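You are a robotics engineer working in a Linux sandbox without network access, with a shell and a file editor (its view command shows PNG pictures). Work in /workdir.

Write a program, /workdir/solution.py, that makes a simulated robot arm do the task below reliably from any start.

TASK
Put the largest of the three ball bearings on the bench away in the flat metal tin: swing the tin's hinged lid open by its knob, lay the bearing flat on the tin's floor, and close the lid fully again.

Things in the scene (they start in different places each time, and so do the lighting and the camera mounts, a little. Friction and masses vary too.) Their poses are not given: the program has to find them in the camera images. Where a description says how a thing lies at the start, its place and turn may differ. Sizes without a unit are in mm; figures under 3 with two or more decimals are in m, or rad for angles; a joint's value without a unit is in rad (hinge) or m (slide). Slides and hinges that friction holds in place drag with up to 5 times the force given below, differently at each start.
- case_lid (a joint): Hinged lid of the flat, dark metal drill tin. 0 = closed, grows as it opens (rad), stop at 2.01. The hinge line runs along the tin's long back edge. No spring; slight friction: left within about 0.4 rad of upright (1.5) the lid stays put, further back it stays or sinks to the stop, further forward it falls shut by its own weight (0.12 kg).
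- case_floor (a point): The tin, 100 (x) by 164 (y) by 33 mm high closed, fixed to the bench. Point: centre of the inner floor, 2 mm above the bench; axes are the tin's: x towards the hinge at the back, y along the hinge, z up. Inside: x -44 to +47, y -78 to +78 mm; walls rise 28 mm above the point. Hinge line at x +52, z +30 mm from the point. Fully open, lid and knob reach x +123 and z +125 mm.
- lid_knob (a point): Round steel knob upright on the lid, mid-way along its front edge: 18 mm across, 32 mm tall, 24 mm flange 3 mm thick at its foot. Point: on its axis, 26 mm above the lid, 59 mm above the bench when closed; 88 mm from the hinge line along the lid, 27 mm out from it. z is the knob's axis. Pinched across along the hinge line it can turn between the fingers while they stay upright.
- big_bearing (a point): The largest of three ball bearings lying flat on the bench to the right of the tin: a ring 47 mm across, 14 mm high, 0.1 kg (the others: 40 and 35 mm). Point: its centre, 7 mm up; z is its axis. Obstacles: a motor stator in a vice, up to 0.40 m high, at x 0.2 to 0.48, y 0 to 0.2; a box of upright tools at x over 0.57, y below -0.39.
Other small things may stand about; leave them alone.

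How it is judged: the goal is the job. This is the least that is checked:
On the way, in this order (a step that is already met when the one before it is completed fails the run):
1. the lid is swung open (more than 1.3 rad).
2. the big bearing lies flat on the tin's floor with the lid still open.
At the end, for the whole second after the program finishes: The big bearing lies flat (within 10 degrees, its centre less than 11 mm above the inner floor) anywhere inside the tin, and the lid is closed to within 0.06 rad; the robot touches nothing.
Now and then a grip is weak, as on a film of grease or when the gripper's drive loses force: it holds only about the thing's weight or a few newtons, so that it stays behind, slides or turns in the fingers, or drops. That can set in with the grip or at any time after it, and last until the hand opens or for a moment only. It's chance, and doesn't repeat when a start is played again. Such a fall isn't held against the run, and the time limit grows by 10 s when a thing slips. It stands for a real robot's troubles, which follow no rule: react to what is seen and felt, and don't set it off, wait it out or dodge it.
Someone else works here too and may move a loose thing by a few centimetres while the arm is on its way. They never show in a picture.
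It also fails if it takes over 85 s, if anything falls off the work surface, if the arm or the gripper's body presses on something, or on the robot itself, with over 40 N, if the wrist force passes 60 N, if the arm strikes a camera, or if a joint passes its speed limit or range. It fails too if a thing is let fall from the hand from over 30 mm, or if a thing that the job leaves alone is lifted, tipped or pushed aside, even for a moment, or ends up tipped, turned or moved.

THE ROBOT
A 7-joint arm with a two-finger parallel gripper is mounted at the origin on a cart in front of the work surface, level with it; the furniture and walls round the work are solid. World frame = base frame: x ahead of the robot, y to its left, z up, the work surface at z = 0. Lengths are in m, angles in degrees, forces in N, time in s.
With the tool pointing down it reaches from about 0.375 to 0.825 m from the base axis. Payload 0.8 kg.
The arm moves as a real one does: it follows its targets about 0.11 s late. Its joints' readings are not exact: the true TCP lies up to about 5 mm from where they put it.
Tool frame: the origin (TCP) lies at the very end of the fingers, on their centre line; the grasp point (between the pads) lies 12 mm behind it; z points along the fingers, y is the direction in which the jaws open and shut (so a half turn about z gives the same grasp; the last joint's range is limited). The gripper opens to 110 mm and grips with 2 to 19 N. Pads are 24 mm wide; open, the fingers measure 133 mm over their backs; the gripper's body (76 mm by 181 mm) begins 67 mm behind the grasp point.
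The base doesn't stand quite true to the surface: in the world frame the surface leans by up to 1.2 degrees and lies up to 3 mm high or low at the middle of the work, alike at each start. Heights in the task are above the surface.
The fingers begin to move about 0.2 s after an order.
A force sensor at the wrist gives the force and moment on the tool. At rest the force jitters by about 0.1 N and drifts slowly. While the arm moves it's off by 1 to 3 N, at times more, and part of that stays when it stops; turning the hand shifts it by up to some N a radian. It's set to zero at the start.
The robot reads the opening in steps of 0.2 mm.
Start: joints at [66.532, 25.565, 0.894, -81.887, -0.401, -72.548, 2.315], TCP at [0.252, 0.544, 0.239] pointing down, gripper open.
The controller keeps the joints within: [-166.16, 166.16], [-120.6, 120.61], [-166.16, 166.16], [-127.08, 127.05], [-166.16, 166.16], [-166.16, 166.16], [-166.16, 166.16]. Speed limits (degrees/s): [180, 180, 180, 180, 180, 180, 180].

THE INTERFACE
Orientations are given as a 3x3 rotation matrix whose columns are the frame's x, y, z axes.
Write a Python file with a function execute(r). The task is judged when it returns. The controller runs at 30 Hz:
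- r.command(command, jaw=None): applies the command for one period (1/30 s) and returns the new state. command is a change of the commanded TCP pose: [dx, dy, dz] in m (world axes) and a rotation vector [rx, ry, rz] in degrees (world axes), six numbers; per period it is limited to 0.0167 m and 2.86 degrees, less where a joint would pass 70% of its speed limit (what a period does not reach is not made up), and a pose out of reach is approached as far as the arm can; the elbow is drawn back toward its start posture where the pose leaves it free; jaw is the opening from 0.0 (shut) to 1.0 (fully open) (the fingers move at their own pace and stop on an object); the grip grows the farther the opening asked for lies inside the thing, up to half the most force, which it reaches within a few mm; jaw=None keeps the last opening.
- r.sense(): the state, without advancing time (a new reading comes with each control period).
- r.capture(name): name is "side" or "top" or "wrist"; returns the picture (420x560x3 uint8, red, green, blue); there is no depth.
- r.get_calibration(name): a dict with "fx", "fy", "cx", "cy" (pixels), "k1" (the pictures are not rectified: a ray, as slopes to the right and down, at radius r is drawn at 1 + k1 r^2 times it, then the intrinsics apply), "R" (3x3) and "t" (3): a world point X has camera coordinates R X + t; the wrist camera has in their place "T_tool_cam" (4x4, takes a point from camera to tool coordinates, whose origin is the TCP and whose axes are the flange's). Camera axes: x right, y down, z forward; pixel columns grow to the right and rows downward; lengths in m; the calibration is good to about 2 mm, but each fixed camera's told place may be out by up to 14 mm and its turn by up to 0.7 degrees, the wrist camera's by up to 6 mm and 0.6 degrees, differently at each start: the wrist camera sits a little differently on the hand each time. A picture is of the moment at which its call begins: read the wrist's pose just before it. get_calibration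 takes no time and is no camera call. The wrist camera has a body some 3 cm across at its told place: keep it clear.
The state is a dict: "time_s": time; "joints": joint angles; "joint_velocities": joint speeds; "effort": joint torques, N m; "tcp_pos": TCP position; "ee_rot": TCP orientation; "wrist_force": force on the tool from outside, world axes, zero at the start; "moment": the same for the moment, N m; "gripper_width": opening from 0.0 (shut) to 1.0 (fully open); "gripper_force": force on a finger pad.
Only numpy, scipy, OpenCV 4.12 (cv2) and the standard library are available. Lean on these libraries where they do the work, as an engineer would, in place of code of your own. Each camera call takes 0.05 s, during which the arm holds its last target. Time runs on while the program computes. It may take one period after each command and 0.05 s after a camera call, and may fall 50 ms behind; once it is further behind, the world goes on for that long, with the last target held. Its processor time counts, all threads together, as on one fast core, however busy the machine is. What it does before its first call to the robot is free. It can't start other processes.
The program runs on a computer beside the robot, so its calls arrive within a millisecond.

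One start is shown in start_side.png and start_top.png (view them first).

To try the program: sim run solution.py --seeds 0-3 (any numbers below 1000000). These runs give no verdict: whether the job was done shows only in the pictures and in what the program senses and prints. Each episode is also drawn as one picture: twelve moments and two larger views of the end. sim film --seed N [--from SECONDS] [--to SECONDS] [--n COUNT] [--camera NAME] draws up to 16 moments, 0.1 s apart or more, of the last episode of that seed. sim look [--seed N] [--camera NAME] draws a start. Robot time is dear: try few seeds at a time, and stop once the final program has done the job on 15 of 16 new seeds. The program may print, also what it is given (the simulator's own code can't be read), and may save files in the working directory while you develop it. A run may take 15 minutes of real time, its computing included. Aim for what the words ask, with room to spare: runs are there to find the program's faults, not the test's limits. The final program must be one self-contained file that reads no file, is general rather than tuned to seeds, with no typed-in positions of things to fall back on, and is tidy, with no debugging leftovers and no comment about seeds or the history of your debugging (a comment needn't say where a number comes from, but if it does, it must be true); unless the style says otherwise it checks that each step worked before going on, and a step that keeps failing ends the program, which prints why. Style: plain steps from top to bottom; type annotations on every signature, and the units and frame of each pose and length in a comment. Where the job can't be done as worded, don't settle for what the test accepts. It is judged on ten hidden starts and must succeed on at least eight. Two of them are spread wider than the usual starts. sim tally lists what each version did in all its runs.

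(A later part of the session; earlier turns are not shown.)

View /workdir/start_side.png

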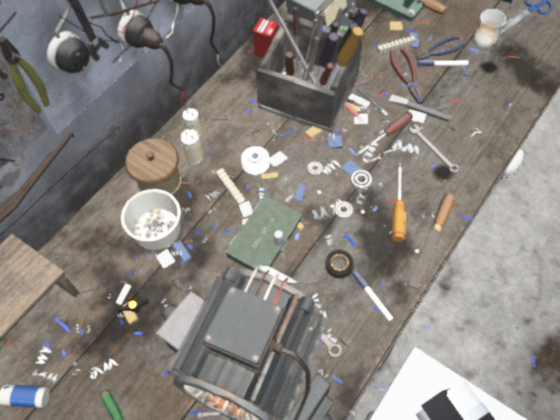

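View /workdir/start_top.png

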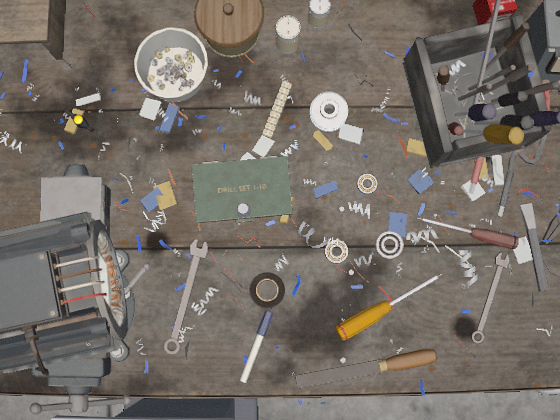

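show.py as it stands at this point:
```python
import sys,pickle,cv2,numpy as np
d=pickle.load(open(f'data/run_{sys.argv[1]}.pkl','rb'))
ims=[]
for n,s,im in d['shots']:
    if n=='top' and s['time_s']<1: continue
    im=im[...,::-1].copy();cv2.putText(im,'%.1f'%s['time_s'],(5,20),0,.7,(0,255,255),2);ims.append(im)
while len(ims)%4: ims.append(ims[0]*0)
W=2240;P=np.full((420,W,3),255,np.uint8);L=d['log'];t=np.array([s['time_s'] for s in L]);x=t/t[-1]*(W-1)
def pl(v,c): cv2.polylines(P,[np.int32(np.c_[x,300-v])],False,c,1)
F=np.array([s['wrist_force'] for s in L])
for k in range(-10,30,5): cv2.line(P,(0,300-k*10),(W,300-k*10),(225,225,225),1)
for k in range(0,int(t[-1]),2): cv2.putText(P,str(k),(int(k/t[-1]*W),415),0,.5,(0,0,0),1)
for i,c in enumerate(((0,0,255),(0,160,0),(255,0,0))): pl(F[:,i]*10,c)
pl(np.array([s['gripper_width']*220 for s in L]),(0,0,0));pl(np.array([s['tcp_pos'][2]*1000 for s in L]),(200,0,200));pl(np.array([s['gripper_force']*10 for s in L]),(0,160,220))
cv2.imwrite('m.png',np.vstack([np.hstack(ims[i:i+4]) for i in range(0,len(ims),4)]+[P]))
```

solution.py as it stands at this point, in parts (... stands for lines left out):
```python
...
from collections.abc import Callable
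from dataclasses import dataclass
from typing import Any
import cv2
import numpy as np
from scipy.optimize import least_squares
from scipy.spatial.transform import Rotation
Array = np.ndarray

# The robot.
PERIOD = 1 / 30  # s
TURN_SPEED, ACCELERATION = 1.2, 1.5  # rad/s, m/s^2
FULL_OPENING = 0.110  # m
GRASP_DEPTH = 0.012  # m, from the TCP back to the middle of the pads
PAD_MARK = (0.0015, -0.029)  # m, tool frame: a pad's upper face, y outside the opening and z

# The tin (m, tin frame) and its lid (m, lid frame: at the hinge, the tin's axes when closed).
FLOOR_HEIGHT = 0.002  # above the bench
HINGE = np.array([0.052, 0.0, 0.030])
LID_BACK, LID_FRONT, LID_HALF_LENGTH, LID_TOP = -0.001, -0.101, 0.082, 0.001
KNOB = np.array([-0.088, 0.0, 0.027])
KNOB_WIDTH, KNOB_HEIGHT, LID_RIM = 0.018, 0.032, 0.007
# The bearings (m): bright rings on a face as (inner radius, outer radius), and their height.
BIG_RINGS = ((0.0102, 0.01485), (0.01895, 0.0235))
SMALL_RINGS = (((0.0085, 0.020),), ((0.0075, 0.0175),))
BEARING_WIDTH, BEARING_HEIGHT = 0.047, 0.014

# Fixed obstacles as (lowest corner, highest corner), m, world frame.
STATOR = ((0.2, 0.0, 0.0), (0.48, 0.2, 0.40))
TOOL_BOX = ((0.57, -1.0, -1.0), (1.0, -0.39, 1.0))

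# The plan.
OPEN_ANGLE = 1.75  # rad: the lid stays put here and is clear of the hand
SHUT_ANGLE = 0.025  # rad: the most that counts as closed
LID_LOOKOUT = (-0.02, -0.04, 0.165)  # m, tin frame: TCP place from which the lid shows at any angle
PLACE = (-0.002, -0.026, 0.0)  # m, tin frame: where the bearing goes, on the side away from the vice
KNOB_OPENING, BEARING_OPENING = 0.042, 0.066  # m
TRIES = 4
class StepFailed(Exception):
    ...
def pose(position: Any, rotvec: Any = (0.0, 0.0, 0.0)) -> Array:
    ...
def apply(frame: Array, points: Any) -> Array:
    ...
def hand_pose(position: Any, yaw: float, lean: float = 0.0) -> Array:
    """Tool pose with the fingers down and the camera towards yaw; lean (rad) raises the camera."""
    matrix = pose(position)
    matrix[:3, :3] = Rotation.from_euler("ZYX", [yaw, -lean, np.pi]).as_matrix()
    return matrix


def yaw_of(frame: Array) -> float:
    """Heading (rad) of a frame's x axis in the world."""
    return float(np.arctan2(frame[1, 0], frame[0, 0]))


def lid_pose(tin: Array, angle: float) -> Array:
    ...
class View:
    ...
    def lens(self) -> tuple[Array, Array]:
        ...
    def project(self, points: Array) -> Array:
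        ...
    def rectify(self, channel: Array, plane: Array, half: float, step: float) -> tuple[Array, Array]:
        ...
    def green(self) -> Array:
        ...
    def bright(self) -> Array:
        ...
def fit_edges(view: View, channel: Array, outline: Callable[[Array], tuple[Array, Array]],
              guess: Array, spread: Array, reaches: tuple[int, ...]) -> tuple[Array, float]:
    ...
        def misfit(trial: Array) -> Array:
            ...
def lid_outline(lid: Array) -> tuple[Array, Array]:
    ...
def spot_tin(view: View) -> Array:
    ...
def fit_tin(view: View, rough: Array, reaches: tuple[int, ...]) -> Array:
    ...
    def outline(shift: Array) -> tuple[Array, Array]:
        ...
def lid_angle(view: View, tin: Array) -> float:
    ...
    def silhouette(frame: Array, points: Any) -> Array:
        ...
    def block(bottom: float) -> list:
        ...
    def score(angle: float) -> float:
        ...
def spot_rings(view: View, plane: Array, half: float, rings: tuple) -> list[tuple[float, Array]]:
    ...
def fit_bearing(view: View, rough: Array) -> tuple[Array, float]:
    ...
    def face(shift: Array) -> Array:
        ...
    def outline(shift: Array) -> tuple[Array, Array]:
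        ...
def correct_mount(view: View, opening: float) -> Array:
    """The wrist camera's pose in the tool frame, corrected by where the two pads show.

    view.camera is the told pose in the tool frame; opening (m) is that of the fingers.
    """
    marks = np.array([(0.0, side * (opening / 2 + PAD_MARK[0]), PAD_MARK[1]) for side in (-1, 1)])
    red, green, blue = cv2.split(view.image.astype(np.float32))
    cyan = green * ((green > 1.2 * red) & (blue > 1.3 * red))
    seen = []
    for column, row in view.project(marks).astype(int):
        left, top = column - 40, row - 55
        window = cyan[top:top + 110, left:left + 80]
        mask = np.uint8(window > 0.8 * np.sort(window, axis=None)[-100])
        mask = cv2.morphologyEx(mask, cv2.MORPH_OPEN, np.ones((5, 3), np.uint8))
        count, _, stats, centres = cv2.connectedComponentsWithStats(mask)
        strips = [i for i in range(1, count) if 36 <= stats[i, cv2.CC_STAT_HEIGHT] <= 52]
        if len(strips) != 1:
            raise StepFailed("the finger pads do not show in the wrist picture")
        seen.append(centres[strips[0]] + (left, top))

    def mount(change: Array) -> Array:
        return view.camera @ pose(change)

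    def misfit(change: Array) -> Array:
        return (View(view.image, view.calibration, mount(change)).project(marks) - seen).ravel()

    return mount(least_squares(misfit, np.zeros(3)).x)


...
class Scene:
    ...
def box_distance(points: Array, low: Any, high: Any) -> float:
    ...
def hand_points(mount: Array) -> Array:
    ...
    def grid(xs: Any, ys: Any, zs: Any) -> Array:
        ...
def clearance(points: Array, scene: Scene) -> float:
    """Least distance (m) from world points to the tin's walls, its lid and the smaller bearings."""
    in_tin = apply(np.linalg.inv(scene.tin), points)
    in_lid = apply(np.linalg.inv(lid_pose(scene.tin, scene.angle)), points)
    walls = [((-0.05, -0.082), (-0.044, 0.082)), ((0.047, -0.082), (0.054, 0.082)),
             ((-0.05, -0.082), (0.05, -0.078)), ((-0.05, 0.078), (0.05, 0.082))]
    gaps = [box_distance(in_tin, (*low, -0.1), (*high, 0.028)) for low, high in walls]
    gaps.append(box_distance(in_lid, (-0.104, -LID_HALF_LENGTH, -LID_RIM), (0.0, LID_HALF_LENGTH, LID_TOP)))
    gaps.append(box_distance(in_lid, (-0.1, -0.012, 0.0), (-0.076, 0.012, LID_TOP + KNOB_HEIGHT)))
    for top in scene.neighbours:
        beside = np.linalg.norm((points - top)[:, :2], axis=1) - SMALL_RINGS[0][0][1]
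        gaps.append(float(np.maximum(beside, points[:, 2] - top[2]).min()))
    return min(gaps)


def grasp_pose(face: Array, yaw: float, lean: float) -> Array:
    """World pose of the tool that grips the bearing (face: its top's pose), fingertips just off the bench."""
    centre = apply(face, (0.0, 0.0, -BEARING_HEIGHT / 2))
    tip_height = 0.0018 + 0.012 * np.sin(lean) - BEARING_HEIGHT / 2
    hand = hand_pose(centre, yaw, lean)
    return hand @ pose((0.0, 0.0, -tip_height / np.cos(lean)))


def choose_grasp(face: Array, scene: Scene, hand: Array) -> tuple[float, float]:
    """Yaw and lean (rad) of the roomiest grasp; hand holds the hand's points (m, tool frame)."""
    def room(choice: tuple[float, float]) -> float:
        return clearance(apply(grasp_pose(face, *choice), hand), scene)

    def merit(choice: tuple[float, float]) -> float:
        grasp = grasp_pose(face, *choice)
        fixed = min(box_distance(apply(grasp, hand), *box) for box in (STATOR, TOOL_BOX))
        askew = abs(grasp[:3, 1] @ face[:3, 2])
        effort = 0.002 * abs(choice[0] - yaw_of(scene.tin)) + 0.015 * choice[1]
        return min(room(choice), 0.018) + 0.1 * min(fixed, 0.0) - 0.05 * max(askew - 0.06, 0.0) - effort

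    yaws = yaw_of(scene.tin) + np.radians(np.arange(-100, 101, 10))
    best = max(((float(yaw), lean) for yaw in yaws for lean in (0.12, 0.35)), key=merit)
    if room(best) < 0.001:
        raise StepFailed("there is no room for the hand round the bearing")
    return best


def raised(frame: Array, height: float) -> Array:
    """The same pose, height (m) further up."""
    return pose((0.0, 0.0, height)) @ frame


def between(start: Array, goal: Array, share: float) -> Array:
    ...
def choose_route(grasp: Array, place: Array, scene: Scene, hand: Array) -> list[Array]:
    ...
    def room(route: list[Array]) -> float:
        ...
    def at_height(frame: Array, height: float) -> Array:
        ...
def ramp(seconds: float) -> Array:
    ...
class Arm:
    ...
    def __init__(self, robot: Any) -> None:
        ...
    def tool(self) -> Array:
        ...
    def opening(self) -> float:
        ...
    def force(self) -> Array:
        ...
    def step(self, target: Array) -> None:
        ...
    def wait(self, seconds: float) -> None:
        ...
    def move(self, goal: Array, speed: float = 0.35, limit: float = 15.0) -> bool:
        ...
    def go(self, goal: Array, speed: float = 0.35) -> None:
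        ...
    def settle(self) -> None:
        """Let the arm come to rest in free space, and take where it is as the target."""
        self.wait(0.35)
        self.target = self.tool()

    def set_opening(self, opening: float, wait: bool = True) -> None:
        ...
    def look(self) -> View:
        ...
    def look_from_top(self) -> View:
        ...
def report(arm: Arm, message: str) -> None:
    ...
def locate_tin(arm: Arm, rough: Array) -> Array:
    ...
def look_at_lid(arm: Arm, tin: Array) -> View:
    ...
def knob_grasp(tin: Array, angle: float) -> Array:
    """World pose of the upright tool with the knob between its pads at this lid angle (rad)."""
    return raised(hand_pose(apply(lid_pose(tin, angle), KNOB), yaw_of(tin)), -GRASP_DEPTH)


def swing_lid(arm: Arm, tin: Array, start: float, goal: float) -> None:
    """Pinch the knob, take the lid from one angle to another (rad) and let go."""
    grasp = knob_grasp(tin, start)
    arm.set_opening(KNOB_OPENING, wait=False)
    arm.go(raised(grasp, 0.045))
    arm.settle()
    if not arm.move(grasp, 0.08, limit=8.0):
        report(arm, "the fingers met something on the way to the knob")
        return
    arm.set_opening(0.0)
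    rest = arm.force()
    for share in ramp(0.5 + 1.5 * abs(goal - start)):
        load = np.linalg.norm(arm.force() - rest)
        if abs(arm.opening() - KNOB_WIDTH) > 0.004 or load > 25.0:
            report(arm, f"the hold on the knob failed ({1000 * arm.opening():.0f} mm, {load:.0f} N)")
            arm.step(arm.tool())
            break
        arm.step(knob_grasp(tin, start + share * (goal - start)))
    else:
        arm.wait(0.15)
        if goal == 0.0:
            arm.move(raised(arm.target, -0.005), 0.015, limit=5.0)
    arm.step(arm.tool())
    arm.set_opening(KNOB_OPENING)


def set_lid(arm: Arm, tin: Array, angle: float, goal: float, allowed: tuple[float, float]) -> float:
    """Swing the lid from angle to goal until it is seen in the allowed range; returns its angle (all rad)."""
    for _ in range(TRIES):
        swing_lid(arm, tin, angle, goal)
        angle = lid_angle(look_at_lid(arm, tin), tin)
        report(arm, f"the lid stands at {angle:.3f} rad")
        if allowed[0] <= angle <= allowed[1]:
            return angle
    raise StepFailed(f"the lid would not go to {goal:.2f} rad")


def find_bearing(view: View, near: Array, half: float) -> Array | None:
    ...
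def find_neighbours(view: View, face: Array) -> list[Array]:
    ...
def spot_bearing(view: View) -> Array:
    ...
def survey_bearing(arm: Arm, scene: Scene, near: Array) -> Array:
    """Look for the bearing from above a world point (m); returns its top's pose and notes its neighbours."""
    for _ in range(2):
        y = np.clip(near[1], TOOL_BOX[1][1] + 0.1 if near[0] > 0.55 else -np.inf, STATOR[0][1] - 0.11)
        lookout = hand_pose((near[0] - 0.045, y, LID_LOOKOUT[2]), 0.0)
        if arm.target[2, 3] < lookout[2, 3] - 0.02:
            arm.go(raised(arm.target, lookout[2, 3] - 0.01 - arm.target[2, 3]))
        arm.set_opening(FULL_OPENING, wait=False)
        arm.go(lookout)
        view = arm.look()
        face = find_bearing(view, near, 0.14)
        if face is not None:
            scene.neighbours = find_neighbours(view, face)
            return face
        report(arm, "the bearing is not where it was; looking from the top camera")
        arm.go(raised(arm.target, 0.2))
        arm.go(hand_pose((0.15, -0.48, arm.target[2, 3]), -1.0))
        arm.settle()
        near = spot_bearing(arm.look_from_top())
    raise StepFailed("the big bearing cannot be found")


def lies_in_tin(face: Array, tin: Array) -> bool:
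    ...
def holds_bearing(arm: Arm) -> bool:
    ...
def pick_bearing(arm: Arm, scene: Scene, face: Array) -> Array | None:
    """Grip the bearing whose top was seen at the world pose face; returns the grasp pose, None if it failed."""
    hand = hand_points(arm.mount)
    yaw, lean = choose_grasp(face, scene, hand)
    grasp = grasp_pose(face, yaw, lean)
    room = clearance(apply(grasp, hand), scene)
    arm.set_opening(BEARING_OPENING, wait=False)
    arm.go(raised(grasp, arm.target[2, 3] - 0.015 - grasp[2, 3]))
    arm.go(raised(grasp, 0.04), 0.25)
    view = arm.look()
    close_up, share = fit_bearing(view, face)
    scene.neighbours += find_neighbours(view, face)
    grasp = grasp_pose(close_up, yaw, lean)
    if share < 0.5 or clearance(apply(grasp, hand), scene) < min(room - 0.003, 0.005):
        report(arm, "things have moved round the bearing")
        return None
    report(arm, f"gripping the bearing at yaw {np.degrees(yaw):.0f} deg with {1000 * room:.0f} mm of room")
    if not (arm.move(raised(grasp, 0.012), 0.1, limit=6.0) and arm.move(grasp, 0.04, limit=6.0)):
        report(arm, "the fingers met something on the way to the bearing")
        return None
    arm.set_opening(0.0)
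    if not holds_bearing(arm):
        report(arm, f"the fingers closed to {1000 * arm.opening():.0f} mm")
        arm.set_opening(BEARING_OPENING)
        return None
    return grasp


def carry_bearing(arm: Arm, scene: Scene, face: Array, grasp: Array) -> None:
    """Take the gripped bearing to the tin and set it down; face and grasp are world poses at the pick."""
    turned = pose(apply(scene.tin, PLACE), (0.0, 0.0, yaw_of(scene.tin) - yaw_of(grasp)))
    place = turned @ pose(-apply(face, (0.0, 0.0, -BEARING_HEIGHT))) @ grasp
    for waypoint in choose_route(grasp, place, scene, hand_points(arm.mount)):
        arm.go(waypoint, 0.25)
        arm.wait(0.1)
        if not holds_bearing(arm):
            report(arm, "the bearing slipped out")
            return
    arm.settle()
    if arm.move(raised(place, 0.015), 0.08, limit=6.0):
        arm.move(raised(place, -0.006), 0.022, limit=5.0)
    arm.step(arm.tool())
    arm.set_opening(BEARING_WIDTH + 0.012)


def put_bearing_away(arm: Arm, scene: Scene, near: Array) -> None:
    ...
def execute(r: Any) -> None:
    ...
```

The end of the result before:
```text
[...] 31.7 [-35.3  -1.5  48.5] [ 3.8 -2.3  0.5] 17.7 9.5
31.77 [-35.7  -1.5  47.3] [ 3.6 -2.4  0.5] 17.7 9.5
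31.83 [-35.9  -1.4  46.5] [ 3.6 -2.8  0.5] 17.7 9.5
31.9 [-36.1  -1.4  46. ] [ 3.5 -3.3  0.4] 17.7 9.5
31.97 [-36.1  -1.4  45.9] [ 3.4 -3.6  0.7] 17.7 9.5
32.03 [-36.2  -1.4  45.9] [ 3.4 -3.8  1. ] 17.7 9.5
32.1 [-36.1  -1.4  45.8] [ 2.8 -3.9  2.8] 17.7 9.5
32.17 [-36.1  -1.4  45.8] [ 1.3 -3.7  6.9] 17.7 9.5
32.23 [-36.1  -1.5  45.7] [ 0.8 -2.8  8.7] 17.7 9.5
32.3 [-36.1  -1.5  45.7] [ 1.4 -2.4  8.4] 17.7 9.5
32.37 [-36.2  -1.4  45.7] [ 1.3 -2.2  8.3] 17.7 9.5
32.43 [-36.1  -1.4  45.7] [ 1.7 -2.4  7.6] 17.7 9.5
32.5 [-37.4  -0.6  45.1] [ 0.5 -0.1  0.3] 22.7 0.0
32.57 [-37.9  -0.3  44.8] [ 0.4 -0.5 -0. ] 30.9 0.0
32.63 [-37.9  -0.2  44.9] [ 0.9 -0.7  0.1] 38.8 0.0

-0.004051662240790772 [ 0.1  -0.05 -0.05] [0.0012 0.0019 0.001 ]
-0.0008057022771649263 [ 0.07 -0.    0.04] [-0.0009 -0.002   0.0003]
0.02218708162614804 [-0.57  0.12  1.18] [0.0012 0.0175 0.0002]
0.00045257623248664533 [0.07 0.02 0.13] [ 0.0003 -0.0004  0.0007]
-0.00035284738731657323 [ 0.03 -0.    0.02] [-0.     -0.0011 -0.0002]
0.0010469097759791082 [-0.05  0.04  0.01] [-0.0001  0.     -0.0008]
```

```bash
cd /workdir; python3 - <<'E'
s=open('solution.py').read()
def rep(a,b):
    global s
    assert s.count(a)==1,(s.count(a),a)
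    s=s.replace(a,b)
rep('''def yaw_of(''','''def hand_over(tin: Array, position: Any, yaw: float = 0.0, lean: float = 0.0) -> Array:
    """Like hand_pose at a world position (m), but with yaw and "down" taken from the tin's axes."""
    return tin @ hand_pose(apply(np.linalg.inv(tin), position), yaw, lean)


def yaw_of(''')
rep('''def grasp_pose(face: Array, yaw: float, lean: float) -> Array:
    """World pose of the tool that grips the bearing (face: its top's pose), fingertips just off the bench."""
    centre = apply(face, (0.0, 0.0, -BEARING_HEIGHT / 2))
    tip_height = 0.0018 + 0.012 * np.sin(lean) - BEARING_HEIGHT / 2
    hand = hand_pose(centre, yaw, lean)
    return hand @ pose((0.0, 0.0, -tip_height / np.cos(lean)))
''','''def grasp_pose(tin: Array, face: Array, yaw: float, lean: float) -> Array:
    """World pose of the tool that grips the bearing (face: its top's pose), fingertips just off the bench."""
    centre = apply(face, (0.0, 0.0, -BEARING_HEIGHT / 2))
    below_centre = BEARING_HEIGHT / 2 - TIP_GAP - PAD_WIDTH / 2 * np.sin(lean)
    return hand_over(tin, centre, yaw, lean) @ pose((0.0, 0.0, below_centre / np.cos(lean)))
''')
rep('"""Yaw and lean (rad) of the roomiest','"""Yaw from the tin\'s and lean (rad) of the roomiest')
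rep("apply(grasp_pose(face, *choice), hand)","apply(grasp_pose(scene.tin, face, *choice), hand)")
rep("grasp = grasp_pose(face, *choice)","grasp = grasp_pose(scene.tin, face, *choice)")
rep("abs(choice[0] - yaw_of(scene.tin))","abs(choice[0])")
rep("yaws = yaw_of(scene.tin) + np.radians","yaws = np.radians")
rep("grasp_pose(face, yaw, lean)\n    room","grasp_pose(scene.tin, face, yaw, lean)\n    room")
rep("grasp_pose(close_up, yaw, lean)","grasp_pose(scene.tin, close_up, yaw, lean)")
rep("PAD_MARK = (","PAD_WIDTH = 0.024  # m\nPAD_MARK = (")
rep("TRIES = 4","TIP_GAP = 0.0025  # m between the fingertips and the bench when gripping the bearing\nYIELD = 0.0012  # m/s per N: how the hand gives way to the hinge\nTRIES = 4")
rep('''        """Let the arm come to rest in free space, and take where it is as the target."""
        self.wait(0.35)
        self.target = self.tool()
''','''        """Let the arm come to rest in free space; if it fell short, take where it is as the target."""
        self.wait(0.35)
        if np.linalg.norm((self.tool() - self.target)[:3, 3]) > 0.006:
            self.wait(0.4)
            self.target = self.tool()
''')
rep("raised(hand_pose(apply(lid_pose(tin, angle), KNOB), yaw_of(tin)), -GRASP_DEPTH)","hand_over(tin, apply(lid_pose(tin, angle), KNOB)) @ pose((0.0, 0.0, GRASP_DEPTH))")
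a=s.index("    arm.set_opening(0.0)\n    rest = arm.force()"); b=s.index("def set_lid")
s=s[:a]+'''    rest, give = arm.force(), np.zeros(3)  # give: m, world frame
    arm.set_opening(0.0)
    for share in ramp(0.5 + 1.5 * abs(goal - start)):
        angle, load = start + share * (goal - start), arm.force() - rest
        if abs(arm.opening() - KNOB_WIDTH) > 0.004 or np.linalg.norm(load) > 25.0:
            report(arm, f"the hold on the knob failed ({1000 * arm.opening():.0f} mm, {np.linalg.norm(load):.0f} N)")
            break
        swing = lid_pose(tin, angle)[:3, :3] @ np.cross((0.0, 1.0, 0.0), KNOB / np.linalg.norm(KNOB))
        give = np.clip(give + YIELD * PERIOD * load, -0.008, 0.008)
        give -= swing * (swing @ give)
        arm.step(pose(give) @ knob_grasp(tin, angle))
    else:
        arm.wait(0.15)
        if goal == 0.0:
            arm.move(raised(arm.target, -0.012), 0.025, limit=6.0)
    arm.step(arm.tool())
    arm.set_opening(KNOB_OPENING)


'''+s[b:]
rep('''    if not (arm.move(raised(grasp, 0.012), 0.1, limit=6.0) and arm.move(grasp, 0.04, limit=6.0)):
        report(arm, "the fingers met something on the way to the bearing")
        return None
''','''    rest = arm.force()
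    if arm.move(raised(grasp, 0.016), 0.1, limit=6.0):
        arm.move(grasp, 0.04, limit=5.0)
    arm.wait(0.2)
    short = (arm.tool() - grasp)[2, 3]
    if short > 0.006:
        report(arm, "the fingers met something on the way to the bearing")
        return None
    if (arm.force() - rest)[2] > 2.0:  # a fingertip is on the bench
        grasp = raised(grasp, short + 0.0015)
        arm.go(grasp)
''')
rep('''    turned = pose(apply(scene.tin, PLACE), (0.0, 0.0, yaw_of(scene.tin) - yaw_of(grasp)))
    place = turned @ pose(-apply(face, (0.0, 0.0, -BEARING_HEIGHT))) @ grasp
''','''    to_tin = np.linalg.inv(scene.tin)
    held = pose(apply(to_tin @ face, (0.0, 0.0, -BEARING_HEIGHT)), (0.0, 0.0, yaw_of(to_tin @ grasp)))
    place = scene.tin @ pose(PLACE) @ np.linalg.inv(held) @ to_tin @ grasp
''')
rep('''    arm.step(arm.tool())
    arm.set_opening(BEARING_WIDTH + 0.012)''','''    arm.step(raised(arm.tool(), 0.0005))
    arm.set_opening(BEARING_WIDTH + 0.012)''')
open('solution.py','w').write(s)
E
cat solution.py wrap.txt > trial.py; sim run trial.py --seeds 78; sim run trial.py --seeds 4;  sim run trial.py --seeds 10; sim run trial.py --seeds 41
```

```text
seed 78: ran (6.5 s)
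  peaks (forces smoothed over 0.04 s; joint_speed as a share of its limit): {'wrist_N': 1.01, 'joint_speed': 0.25}
  printed:
      5.2 s  stopped: the finger pads do not show in the wrist picture
     maxF 2.3 at 0.2
     key none
seed 78 drawn, picture: /workdir/pics/film_6_78.png
1 run
seed 4: ran (6.53 s)
  peaks (forces smoothed over 0.04 s; joint_speed as a share of its limit): {'wrist_N': 1.01, 'joint_speed': 0.25}
  printed:
      5.2 s  stopped: the finger pads do not show in the wrist picture
     maxF 2.1 at 4.3
     key none
seed 4 drawn, picture: /workdir/pics/film_7_4.png
1 run
seed 10: ran (36.38 s)
  peaks (forces smoothed over 0.04 s; joint_speed as a share of its limit): {'wrist_N': 12.75, 'joint_speed': 0.39}
  printed:
     14.3 s  the lid stands at 1.780 rad
     17.2 s  gripping the bearing at yaw 30 deg with 17 mm of room
     25.9 s  the bearing lies flat in the tin
     35.0 s  the lid stands at -0.000 rad
     35.0 s  done
     mount [ 2.4  2.8 -3.1]
     tin [ 486.7 -250.4    1.8] [-8.2 -0.3  1.6]
     tin [ 486.7 -250.3    1.8] [-8.2 -0.3  1.5]
     bearing [ 534.6 -425.     9.3] in tin [  72.4 -165.9   11.5] tilt 0.3 1.0
     bearing [ 534.5 -426.     9.5] in tin [  72.4 -166.8   11.8] tilt 1.3 1.0
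     bearing [ 481.7 -276.    14. ] in tin [ -1.2 -25.8  12.9] tilt 1.0 0.88
     maxF 13.6 at 32.9
     key 486_250
seed 10 drawn, picture: /workdir/pics/film_8_10.png
1 run
seed 41: ran (18.18 s)
  peaks (forces smoothed over 0.04 s; joint_speed as a share of its limit): {'wrist_N': 39.36, 'joint_speed': 0.32}; upsets: ['bearing_a was moved 15 mm at 14.6 s']
  printed:
     13.9 s  the lid stands at 1.775 rad
     16.9 s  stopped: the hand met something on its way
     mount [-4.4 -0.9  4.4]
     tin [581.1 -68.8   2.4] [7.2 0.1 0.8]
     tin [580.9 -68.7   2.7] [7.2 0.  0.8]
     bearing [ 551.2 -471.2    8.1] in tin [ -80.2 -395.4   10.8] tilt 1.1 0.99
     maxF 49.1 at 16.9
     key 580_68
seed 41 drawn, picture: /workdir/pics/film_9_41.png
1 run
```

```bash
cd /workdir; sim film --seed 41 --from 15.6 --to 17.1 --n 4 --camera top; python3 show.py 580_68; mv m.png m2.png; python3 - <<'E'
import pickle,cv2,numpy as np
d=pickle.load(open('data/run_none.pkl','rb'));im=d['shots'][1][2]
cv2.imwrite('m.png',cv2.resize(im[220:380,130:500,::-1],None,fx=4,fy=4,interpolation=cv2.INTER_CUBIC))
print(im[310,175:200]);print(im[310,440:465])
E
```

View /workdir/m.png

View /workdir/pics/film_9_41.png

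View /workdir/m2.png

```text
picture: /workdir/pics/part_0_41.png
[[126 121 116]
 [128 124 118]
 [128 125 120]
 [124 122 117]
 [129 127 119]
 [126 125 119]
 [127 126 118]
 [128 125 117]
 [126 122 115]
 [132 138 136]
 [157 198 217]
 [186 244 255]
 [199 250 255]
 [199 251 255]
 [185 247 255]
 [138 200 226]
 [126 179 206]
 [130 185 213]
 [123 160 179]
 [127 134 134]
 [136 131 123]
 [133 128 117]
 [134 128 119]
 [135 128 121]
 [131 126 117]]
[[196 250 255]
 [200 250 254]
 [198 250 254]
 [195 250 255]
 [179 241 255]
 [148 175 188]
 [133 131 125]
 [132 128 119]
 [132 130 125]
 [135 133 127]
 [135 132 125]
 [138 133 127]
 [137 136 127]
 [135 134 125]
 [137 134 128]
 [134 133 124]
 [135 131 126]
 [134 131 126]
 [135 130 125]
 [134 132 126]
 [136 133 126]
 [135 132 127]
 [134 133 124]
 [134 131 123]
 [134 132 125]]
```

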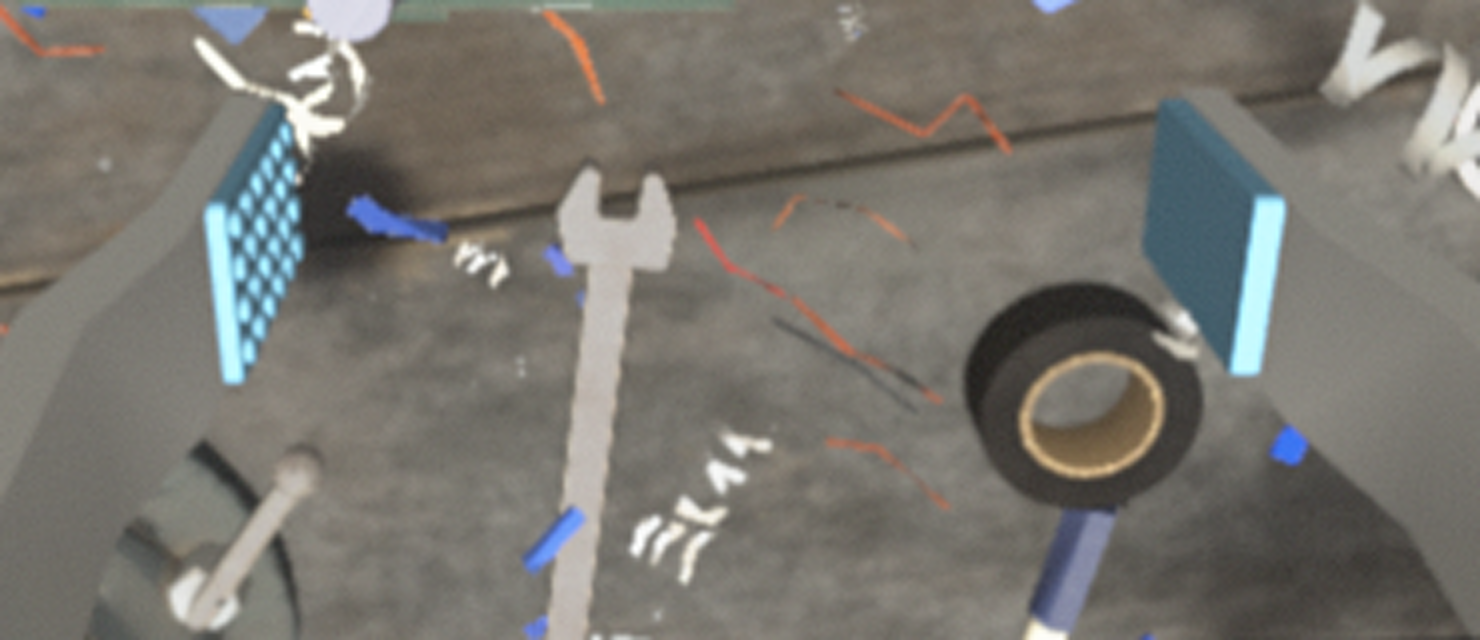

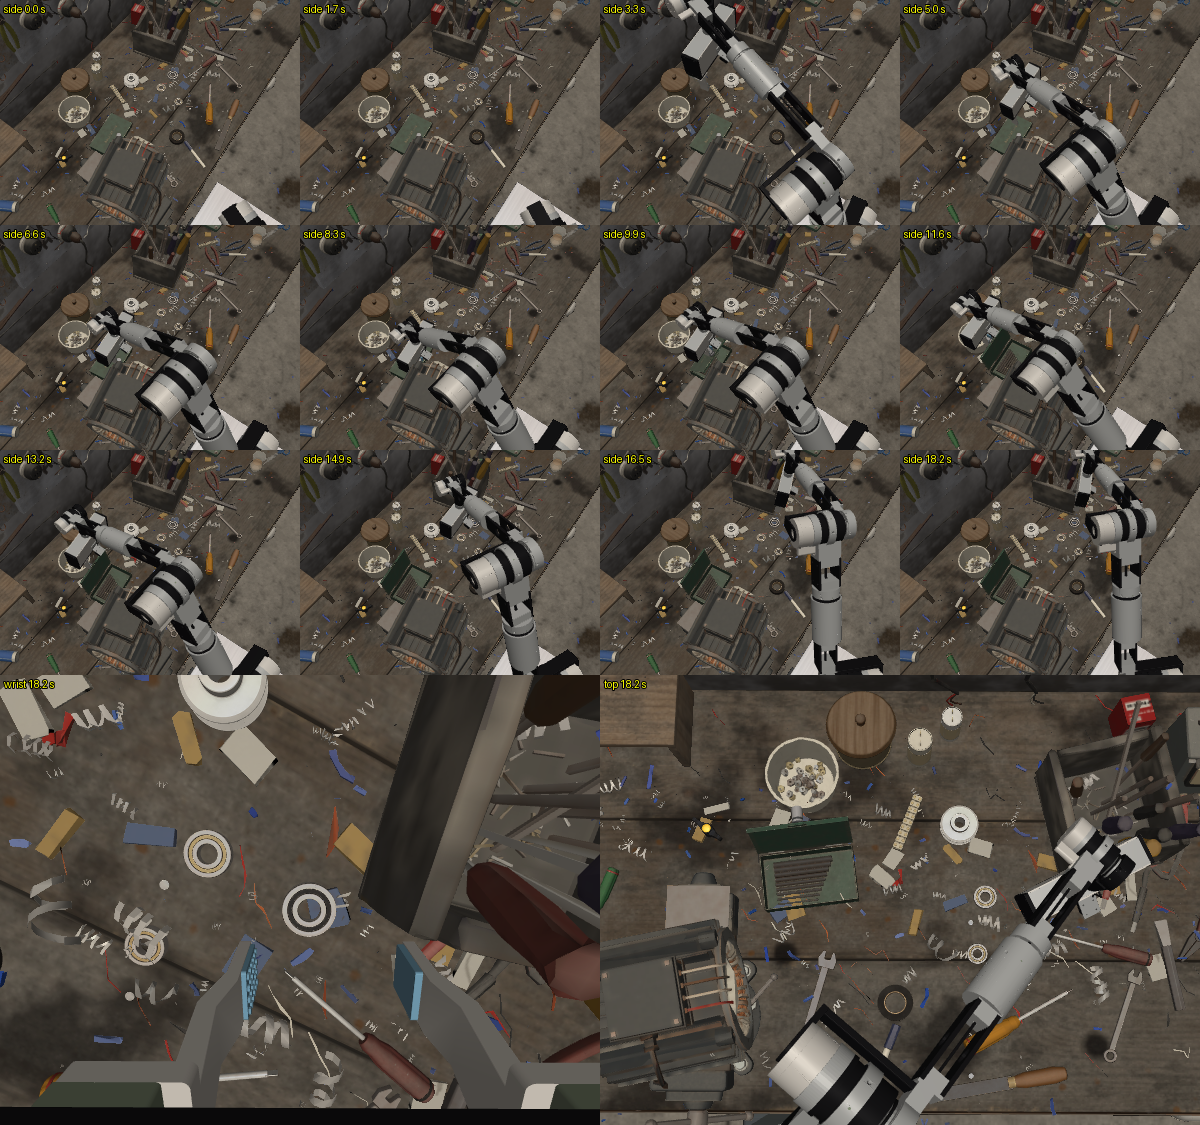

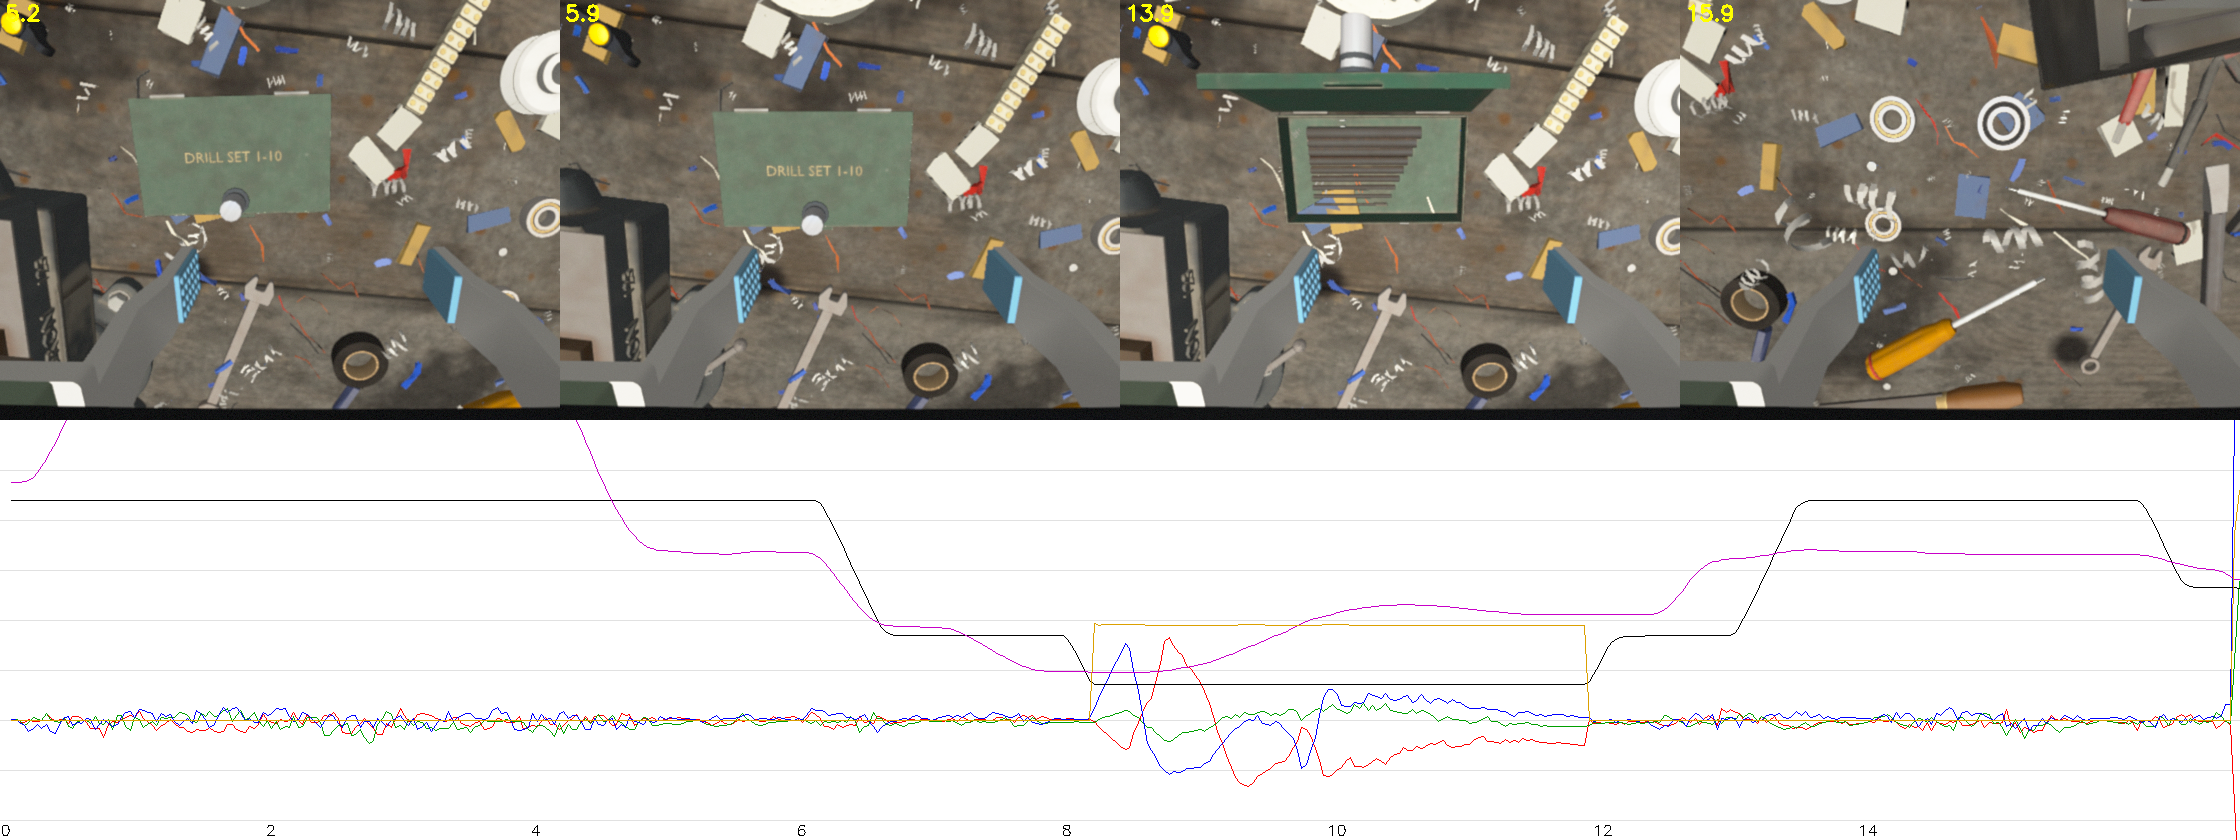

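```bash
cd /workdir; python3 - <<'E'
from solution import *
import pickle
outs=[]
for k,i in (('580_68',4),('486_250',4),('539_115',4)):
    d=pickle.load(open(f'data/run_{k}.pkl','rb'));M=d['rec'][0][1]
    n,s,im=d['shots'][i];P=pose(s['tcp_pos']);P[:3,:3]=s['ee_rot'];v=View(im,d['cal']['wrist'],P@M);print(v.camera[:3,3])
    o=cv2.resize(im,None,fx=2,fy=2,interpolation=cv2.INTER_CUBIC)
    B=pose((.583,-.502,-.005),(0,0,np.radians(10)))
    for z in (0,.05,.1):
        pts=apply(B,[(.06,0,z),(.03,0,z),(0,0,z),(0,-.04,z),(0,-.08,z)])
        cv2.polylines(o,[np.int32(v.project(pts)*2+.5)],False,(255,0,0),1)
    outs.append(o[:450,520:])
d=pickle.load(open('data/survey.pkl','rb'));S=d['shots'];c=d['wrist_c'];M=correct_mount(View(S[2][1],c,np.array(c['T_tool_cam'])),.11)
o2=[]
for i in (0,9,10):
    s,im=S[i];P=pose(s['tcp_pos']);P[:3,:3]=s['ee_rot'];v=View(im,c,P@M)
    o=cv2.resize(im,None,fx=2,fy=2,interpolation=cv2.INTER_CUBIC)
    for z in (0,.05,.1):
        pts=apply(B,[(.2,0,z),(.1,0,z),(0,0,z),(0,-.04,z),(0,-.08,z)])
        cv2.polylines(o,[np.int32(v.project(pts)*2+.5)],False,(255,0,0),1)
    o2.append(o[:450,520:])
cv2.imwrite('m.png',np.vstack([np.hstack(outs),np.hstack(o2)])[...,::-1])
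E
```

View /workdir/m.png

```text
[ 0.5689752  -0.43837993  0.31263636]
[ 0.56761651 -0.41308303  0.32070405]
[ 0.60839165 -0.27657414  0.31417728]
```

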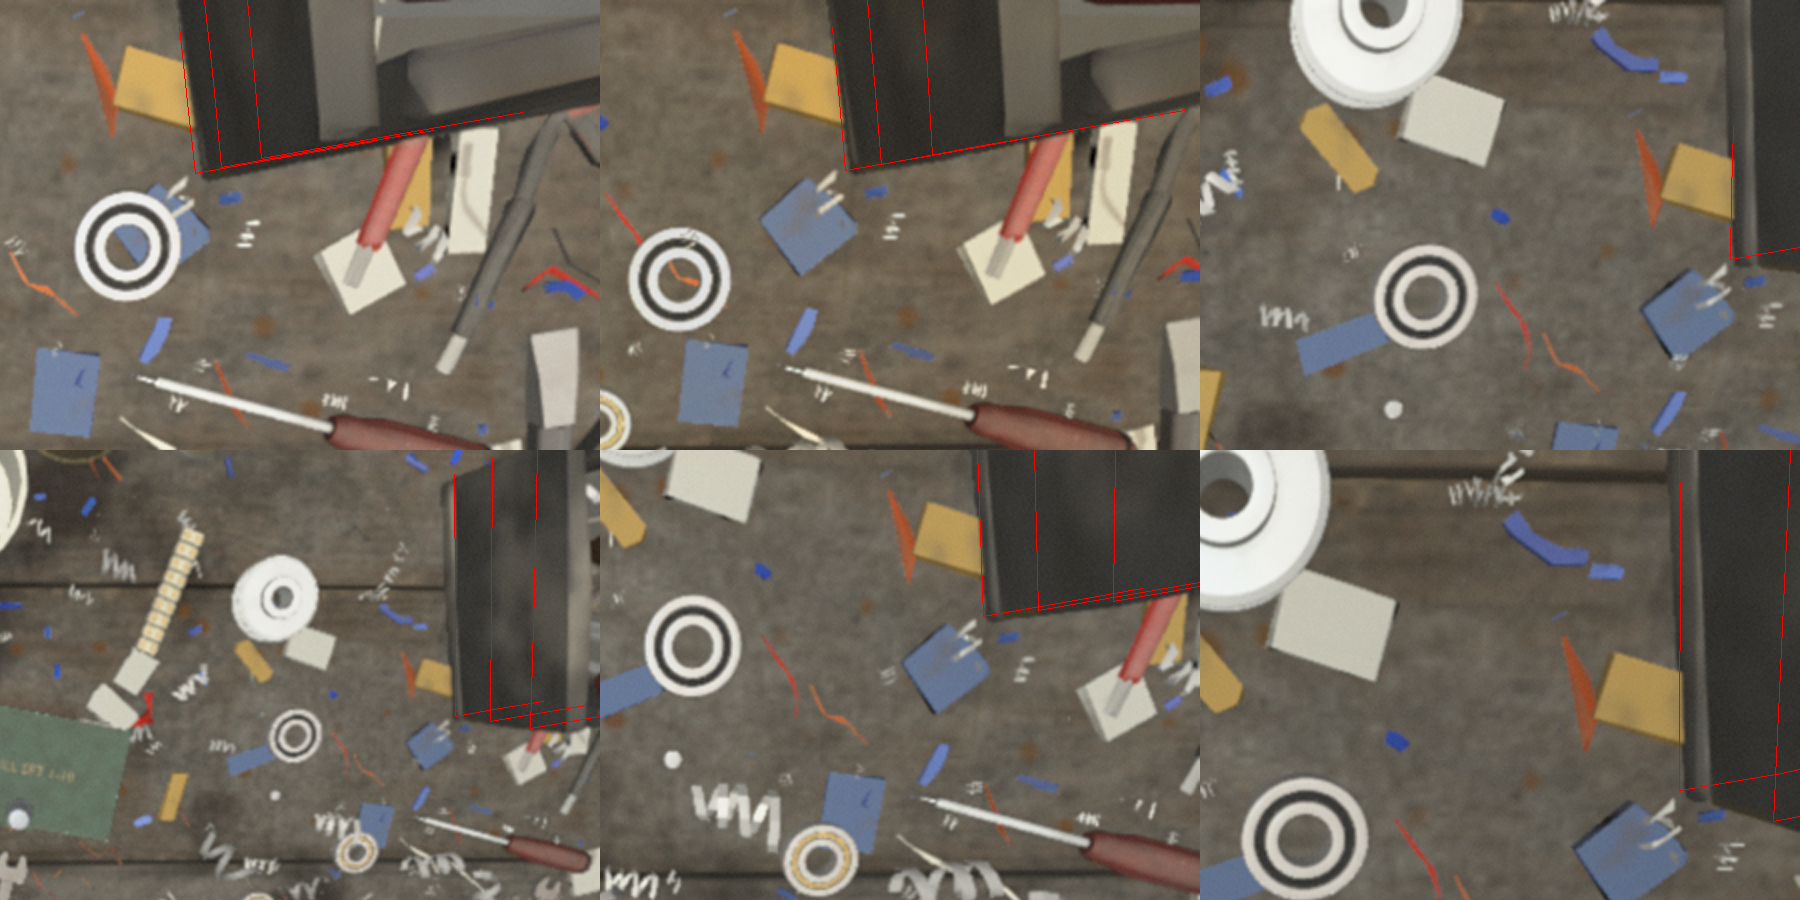

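```bash
cd /workdir; cat > ed.py <<'E'
s=open('solution.py').read()
def rep(a,b):
    global s
    assert s.count(a)==1,(s.count(a),a)
    s=s.replace(a,b)
def span(a,b,new):
    global s
    i=s.index(a);j=s.index(b,i);s=s[:i]+new+s[j:]
def save(): open('solution.py','w').write(s)
E
python3 - <<'E'
from ed import *
rep("(green > 1.2 * red) & (blue > 1.3 * red)","(green > 1.04 * red + 8) & (blue > 1.05 * red + 12)")
rep("TOOL_BOX = ((0.57, -1.0, -1.0), (1.0, -0.39, 1.0))\n","TOOL_BOX = ((0.575, -1.0, -1.0), (1.0, -0.48, 1.0))  # its walls, as measured in wrist pictures\nTOOL_BOX_ZONE = ((0.57, -1.0, -1.0), (1.0, -0.39, 1.0))  # the wider zone given for it\n")
span("def grasp_pose","def raised",'''def grasp_pose(tin: Array, face: Array, yaw: float, lean: float) -> Array:
    """World pose of the tool that grips the bearing (face: its top's pose), fingertips just off the bench."""
    centre = apply(face, (0.0, 0.0, -BEARING_HEIGHT / 2))
    below_centre = BEARING_HEIGHT / 2 - TIP_GAP - PAD_WIDTH / 2 * np.sin(lean)
    return hand_over(tin, centre, yaw, 0.0) @ pose((0.008 * np.sin(lean), 0.0, below_centre), (0.0, lean, 0.0))


def place_pose(tin: Array, face: Array, grasp: Array) -> Array:
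    """World pose of the tool that has the bearing on the tin's floor; face and grasp are poses at the pick."""
    to_tin = np.linalg.inv(tin)
    underside = pose(apply(to_tin @ face, (0.0, 0.0, -BEARING_HEIGHT)), (0.0, 0.0, yaw_of(to_tin @ grasp)))
    return tin @ pose(PLACE) @ np.linalg.inv(underside) @ to_tin @ grasp


def choose_grasp(face: Array, scene: Scene, hand: Array) -> tuple[float, float]:
    """Yaw from the tin's and lean (rad) of the roomiest grasp; hand holds the hand's points (m, tool frame)."""
    def merit(choice: tuple[float, float]) -> float:
        grasp = grasp_pose(scene.tin, face, *choice)
        picking, placing = apply(grasp, hand), apply(place_pose(scene.tin, face, grasp), hand)
        room = min(clearance(picking, scene), 0.018)
        intrusion = (0.5 * min(box_distance(picking, *STATOR), 0.0) + 0.1 * min(box_distance(placing, *STATOR), 0.0)
                     + 0.05 * min(box_distance(picking, *TOOL_BOX_ZONE), 0.0))
        askew = max(abs(grasp[:3, 1] @ face[:3, 2]) - 0.1, 0.0)  # of the jaws on a leaning bearing
        return room + intrusion - 0.05 * askew - 0.002 * abs(choice[0]) - 0.015 * choice[1]

    best = max(((float(yaw), lean) for yaw in np.radians(np.arange(-100, 101, 10)) for lean in LEANS), key=merit)
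    if clearance(apply(grasp_pose(scene.tin, face, *best), hand), scene) < -0.001:
        raise StepFailed("there is no room for the hand round the bearing")
    return best


''')
rep("TRIES = 4","LEANS = (0.12, 0.3, 0.5)  # rad: even the least keeps the wrist camera above the open lid\nTRIES = 4")
rep("from world points to the tin's walls, its lid and the smaller bearings.","from world points to the tin, its lid, the tool box and the smaller bearings.")
rep("    for top in scene.neighbours:","    gaps.append(box_distance(points, *TOOL_BOX))\n    for top in scene.neighbours:")
span("    to_tin = np.linalg.inv(scene.tin)\n    held","    for waypoint","    place = place_pose(scene.tin, face, grasp)\n")
rep("np.clip(near[1], TOOL_BOX[1][1] + 0.1 if near[0] > 0.55 else -np.inf, STATOR[0][1] - 0.11)","np.clip(near[1], TOOL_BOX[1][1] + 0.12, STATOR[0][1] - 0.11)")
rep("arm.go(raised(grasp, 0.04), 0.25)","arm.go(raised(grasp, 0.04), 0.13)")
save()
E
cat > a6.py <<'E'
from solution import *
import pickle,time
np.set_printoptions(precision=3,suppress=True)
d=pickle.load(open('data/run_none.pkl','rb'));c=d['cal']['wrist'];T=np.array(c['T_tool_cam'])
print((correct_mount(View(d['shots'][1][2],c,T),.11)-T)[:3,3]*1000)
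tin=pose((.56,-.12,.002));hand=hand_points(T)
print(grasp_pose(tin,pose((.5,-.3,.014)),0,.5), hand_pose((0,0,0),0,.5))
for b in ((.551,-.471),(.57,-.47),(.59,-.41),(.61,-.44),(.53,-.5),(.6,-.25),(.65,-.26),(.56,-.228),(.6,-.228),(.52,-.228),(.48,-.15),(.56,-.17)):
    sc=Scene(tin,1.8,[]);f=pose((*b,.014));t0=time.time()
    try:
        ch=choose_grasp(f,sc,hand);t1=time.time();g=grasp_pose(tin,f,*ch);p=place_pose(tin,f,g);R=choose_route(g,p,sc,hand);t2=time.time()
        print(b,np.degrees(ch[0]).round(),ch[1],round(clearance(apply(g,hand),sc),3),len(R),round(R[0][2,3],3),round(min(clearance(apply(between(a,b_,u),hand),sc) for a,b_ in zip(R,R[1:]) for u in np.linspace(0,1,30)),3),round(clearance(apply(p,hand),sc),3),round(t1-t0,2),round(t2-t1,2))
    except StepFailed as e: print(b,e)
E
python3 a6.py; cat solution.py wrap.txt > trial.py; sim run trial.py --seeds 78; sim run trial.py --seeds 4; sim run trial.py --seeds 41
```

```text
[-1.977 -1.082 -4.9  ]
[[ 0.878  0.     0.479  0.504]
 [ 0.    -1.    -0.    -0.3  ]
 [ 0.479  0.    -0.878  0.008]
 [ 0.     0.     0.     1.   ]] [[ 0.878 -0.     0.479  0.   ]
 [ 0.    -1.    -0.     0.   ]
 [ 0.479  0.    -0.878  0.   ]
 [ 0.     0.     0.     1.   ]]
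(0.551, -0.471) 0.0 0.3 0.004 2 0.058 0.004 0.007 0.03 0.03
(0.57, -0.47) there is no room for the hand round the bearing
(0.59, -0.41) -40.0 0.3 0.019 3 0.058 0.019 0.007 0.03 0.03
(0.61, -0.44) -90.0 0.5 0.016 3 0.06 0.016 0.007 0.03 0.03
(0.53, -0.5) 0.0 0.5 0.021 2 0.06 0.019 0.007 0.03 0.03
(0.6, -0.25) 80.0 0.12 0.018 3 0.056 0.024 0.007 0.03 0.03
(0.65, -0.26) 60.0 0.3 0.019 3 0.058 0.021 0.007 0.03 0.03
(0.56, -0.228) 90.0 0.3 0.011 2 0.088 0.015 0.007 0.03 0.03
(0.6, -0.228) 100.0 0.5 0.017 3 0.06 0.01 0.007 0.03 0.03
(0.52, -0.228) 70.0 0.12 0.016 2 0.056 0.024 0.007 0.03 0.03
(0.48, -0.15) 0.0 0.12 0.016 2 0.056 0.024 0.007 0.03 0.03
(0.56, -0.17) 0.0 0.12 0.001 2 0.056 0.024 0.007 0.03 0.03
seed 78: ran (37.02 s)
  peaks (forces smoothed over 0.04 s; joint_speed as a share of its limit): {'wrist_N': 13.8, 'joint_speed': 0.3}; upsets: ['bearing_a was moved 18 mm at 14.4 s']
  printed:
     14.0 s  the lid stands at 1.770 rad
     17.6 s  gripping the bearing at yaw 0 deg with 54 mm of room
     26.5 s  the bearing lies flat in the tin
     35.7 s  the lid stands at -0.001 rad
     35.7 s  done
     mount [ 3.  -4.9 -0.8]
     tin [528.1 -60.6   4.5] [7.8 0.2 1.1]
     tin [527.9 -60.7   4.2] [ 7.8 -0.2  1.2]
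     bearing [ 364.5 -346.9   13.7] in tin [-200.6 -261.2   15.5] tilt 0.7 0.98
     bearing [ 364.1 -347.7   13.7] in tin [-201.1 -261.9   15.5] tilt 1.4 0.97
     bearing [530.1 -86.7  17.1] in tin [ -1.2 -25.8  13.4] tilt 0.4 1.0
     maxF 15.0 at 33.5
     key 527_60
seed 78 drawn, picture: /workdir/pics/film_10_78.png
1 run
seed 4: ran (37.12 s)
  peaks (forces smoothed over 0.04 s; joint_speed as a share of its limit): {'wrist_N': 11.91, 'joint_speed': 0.28}
  printed:
     14.0 s  the lid stands at 1.775 rad
     17.9 s  gripping the bearing at yaw 20 deg with 18 mm of room
     26.6 s  the bearing lies flat in the tin
     35.8 s  the lid stands at 0.002 rad
     35.8 s  done
     mount [-2.  -1.1 -4.9]
     tin [567.5 -64.2   3.7] [-9.6  0.   0.9]
     tin [567.4 -64.2   3.6] [-9.5 -0.   0.9]
     bearing [ 433.3 -340.1   12.1] in tin [ -86.5 -294.1   13. ] tilt 0.3 0.95
     bearing [ 433.1 -340.7   12.2] in tin [ -86.7 -294.8   13.1] tilt 1.7 0.88
     bearing [561.2 -89.2  16.5] in tin [ -2.  -25.5  13.4] tilt 0.3 1.0
     maxF 13.3 at 33.6
     key 567_64
seed 4 drawn, picture: /workdir/pics/film_11_4.png
1 run
seed 41: ran (38.07 s, 0.05 s of it while the program computed)
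  peaks (forces smoothed over 0.04 s; joint_speed as a share of its limit): {'wrist_N': 14.36, 'joint_speed': 0.41}; upsets: ['bearing_a was moved 15 mm at 14.6 s']
  printed:
     13.9 s  the lid stands at 1.775 rad
     17.9 s  gripping the bearing at yaw 0 deg with 4 mm of room
     27.4 s  the bearing lies flat in the tin
     36.7 s  the lid stands at -0.001 rad
     36.7 s  done
     mount [-4.4 -0.9  4.4]
     tin [581.1 -68.8   2.4] [7.2 0.1 0.8]
     tin [580.9 -68.7   2.7] [7.2 0.  0.8]
     bearing [ 550.4 -472.1    8.1] in tin [ -81.1 -396.2   10.8] tilt 0.7 0.98
     bearing [ 552.1 -470.3    8.7] in tin [ -79.2 -394.6   11.4] tilt 1.6 0.99
     bearing [584.1 -93.3  14.9] in tin [  0.1 -24.6  12.6] tilt 0.5 1.0
     maxF 14.5 at 34.5
     key 580_68
seed 41 drawn, picture: /workdir/pics/film_12_41.png
1 run
```

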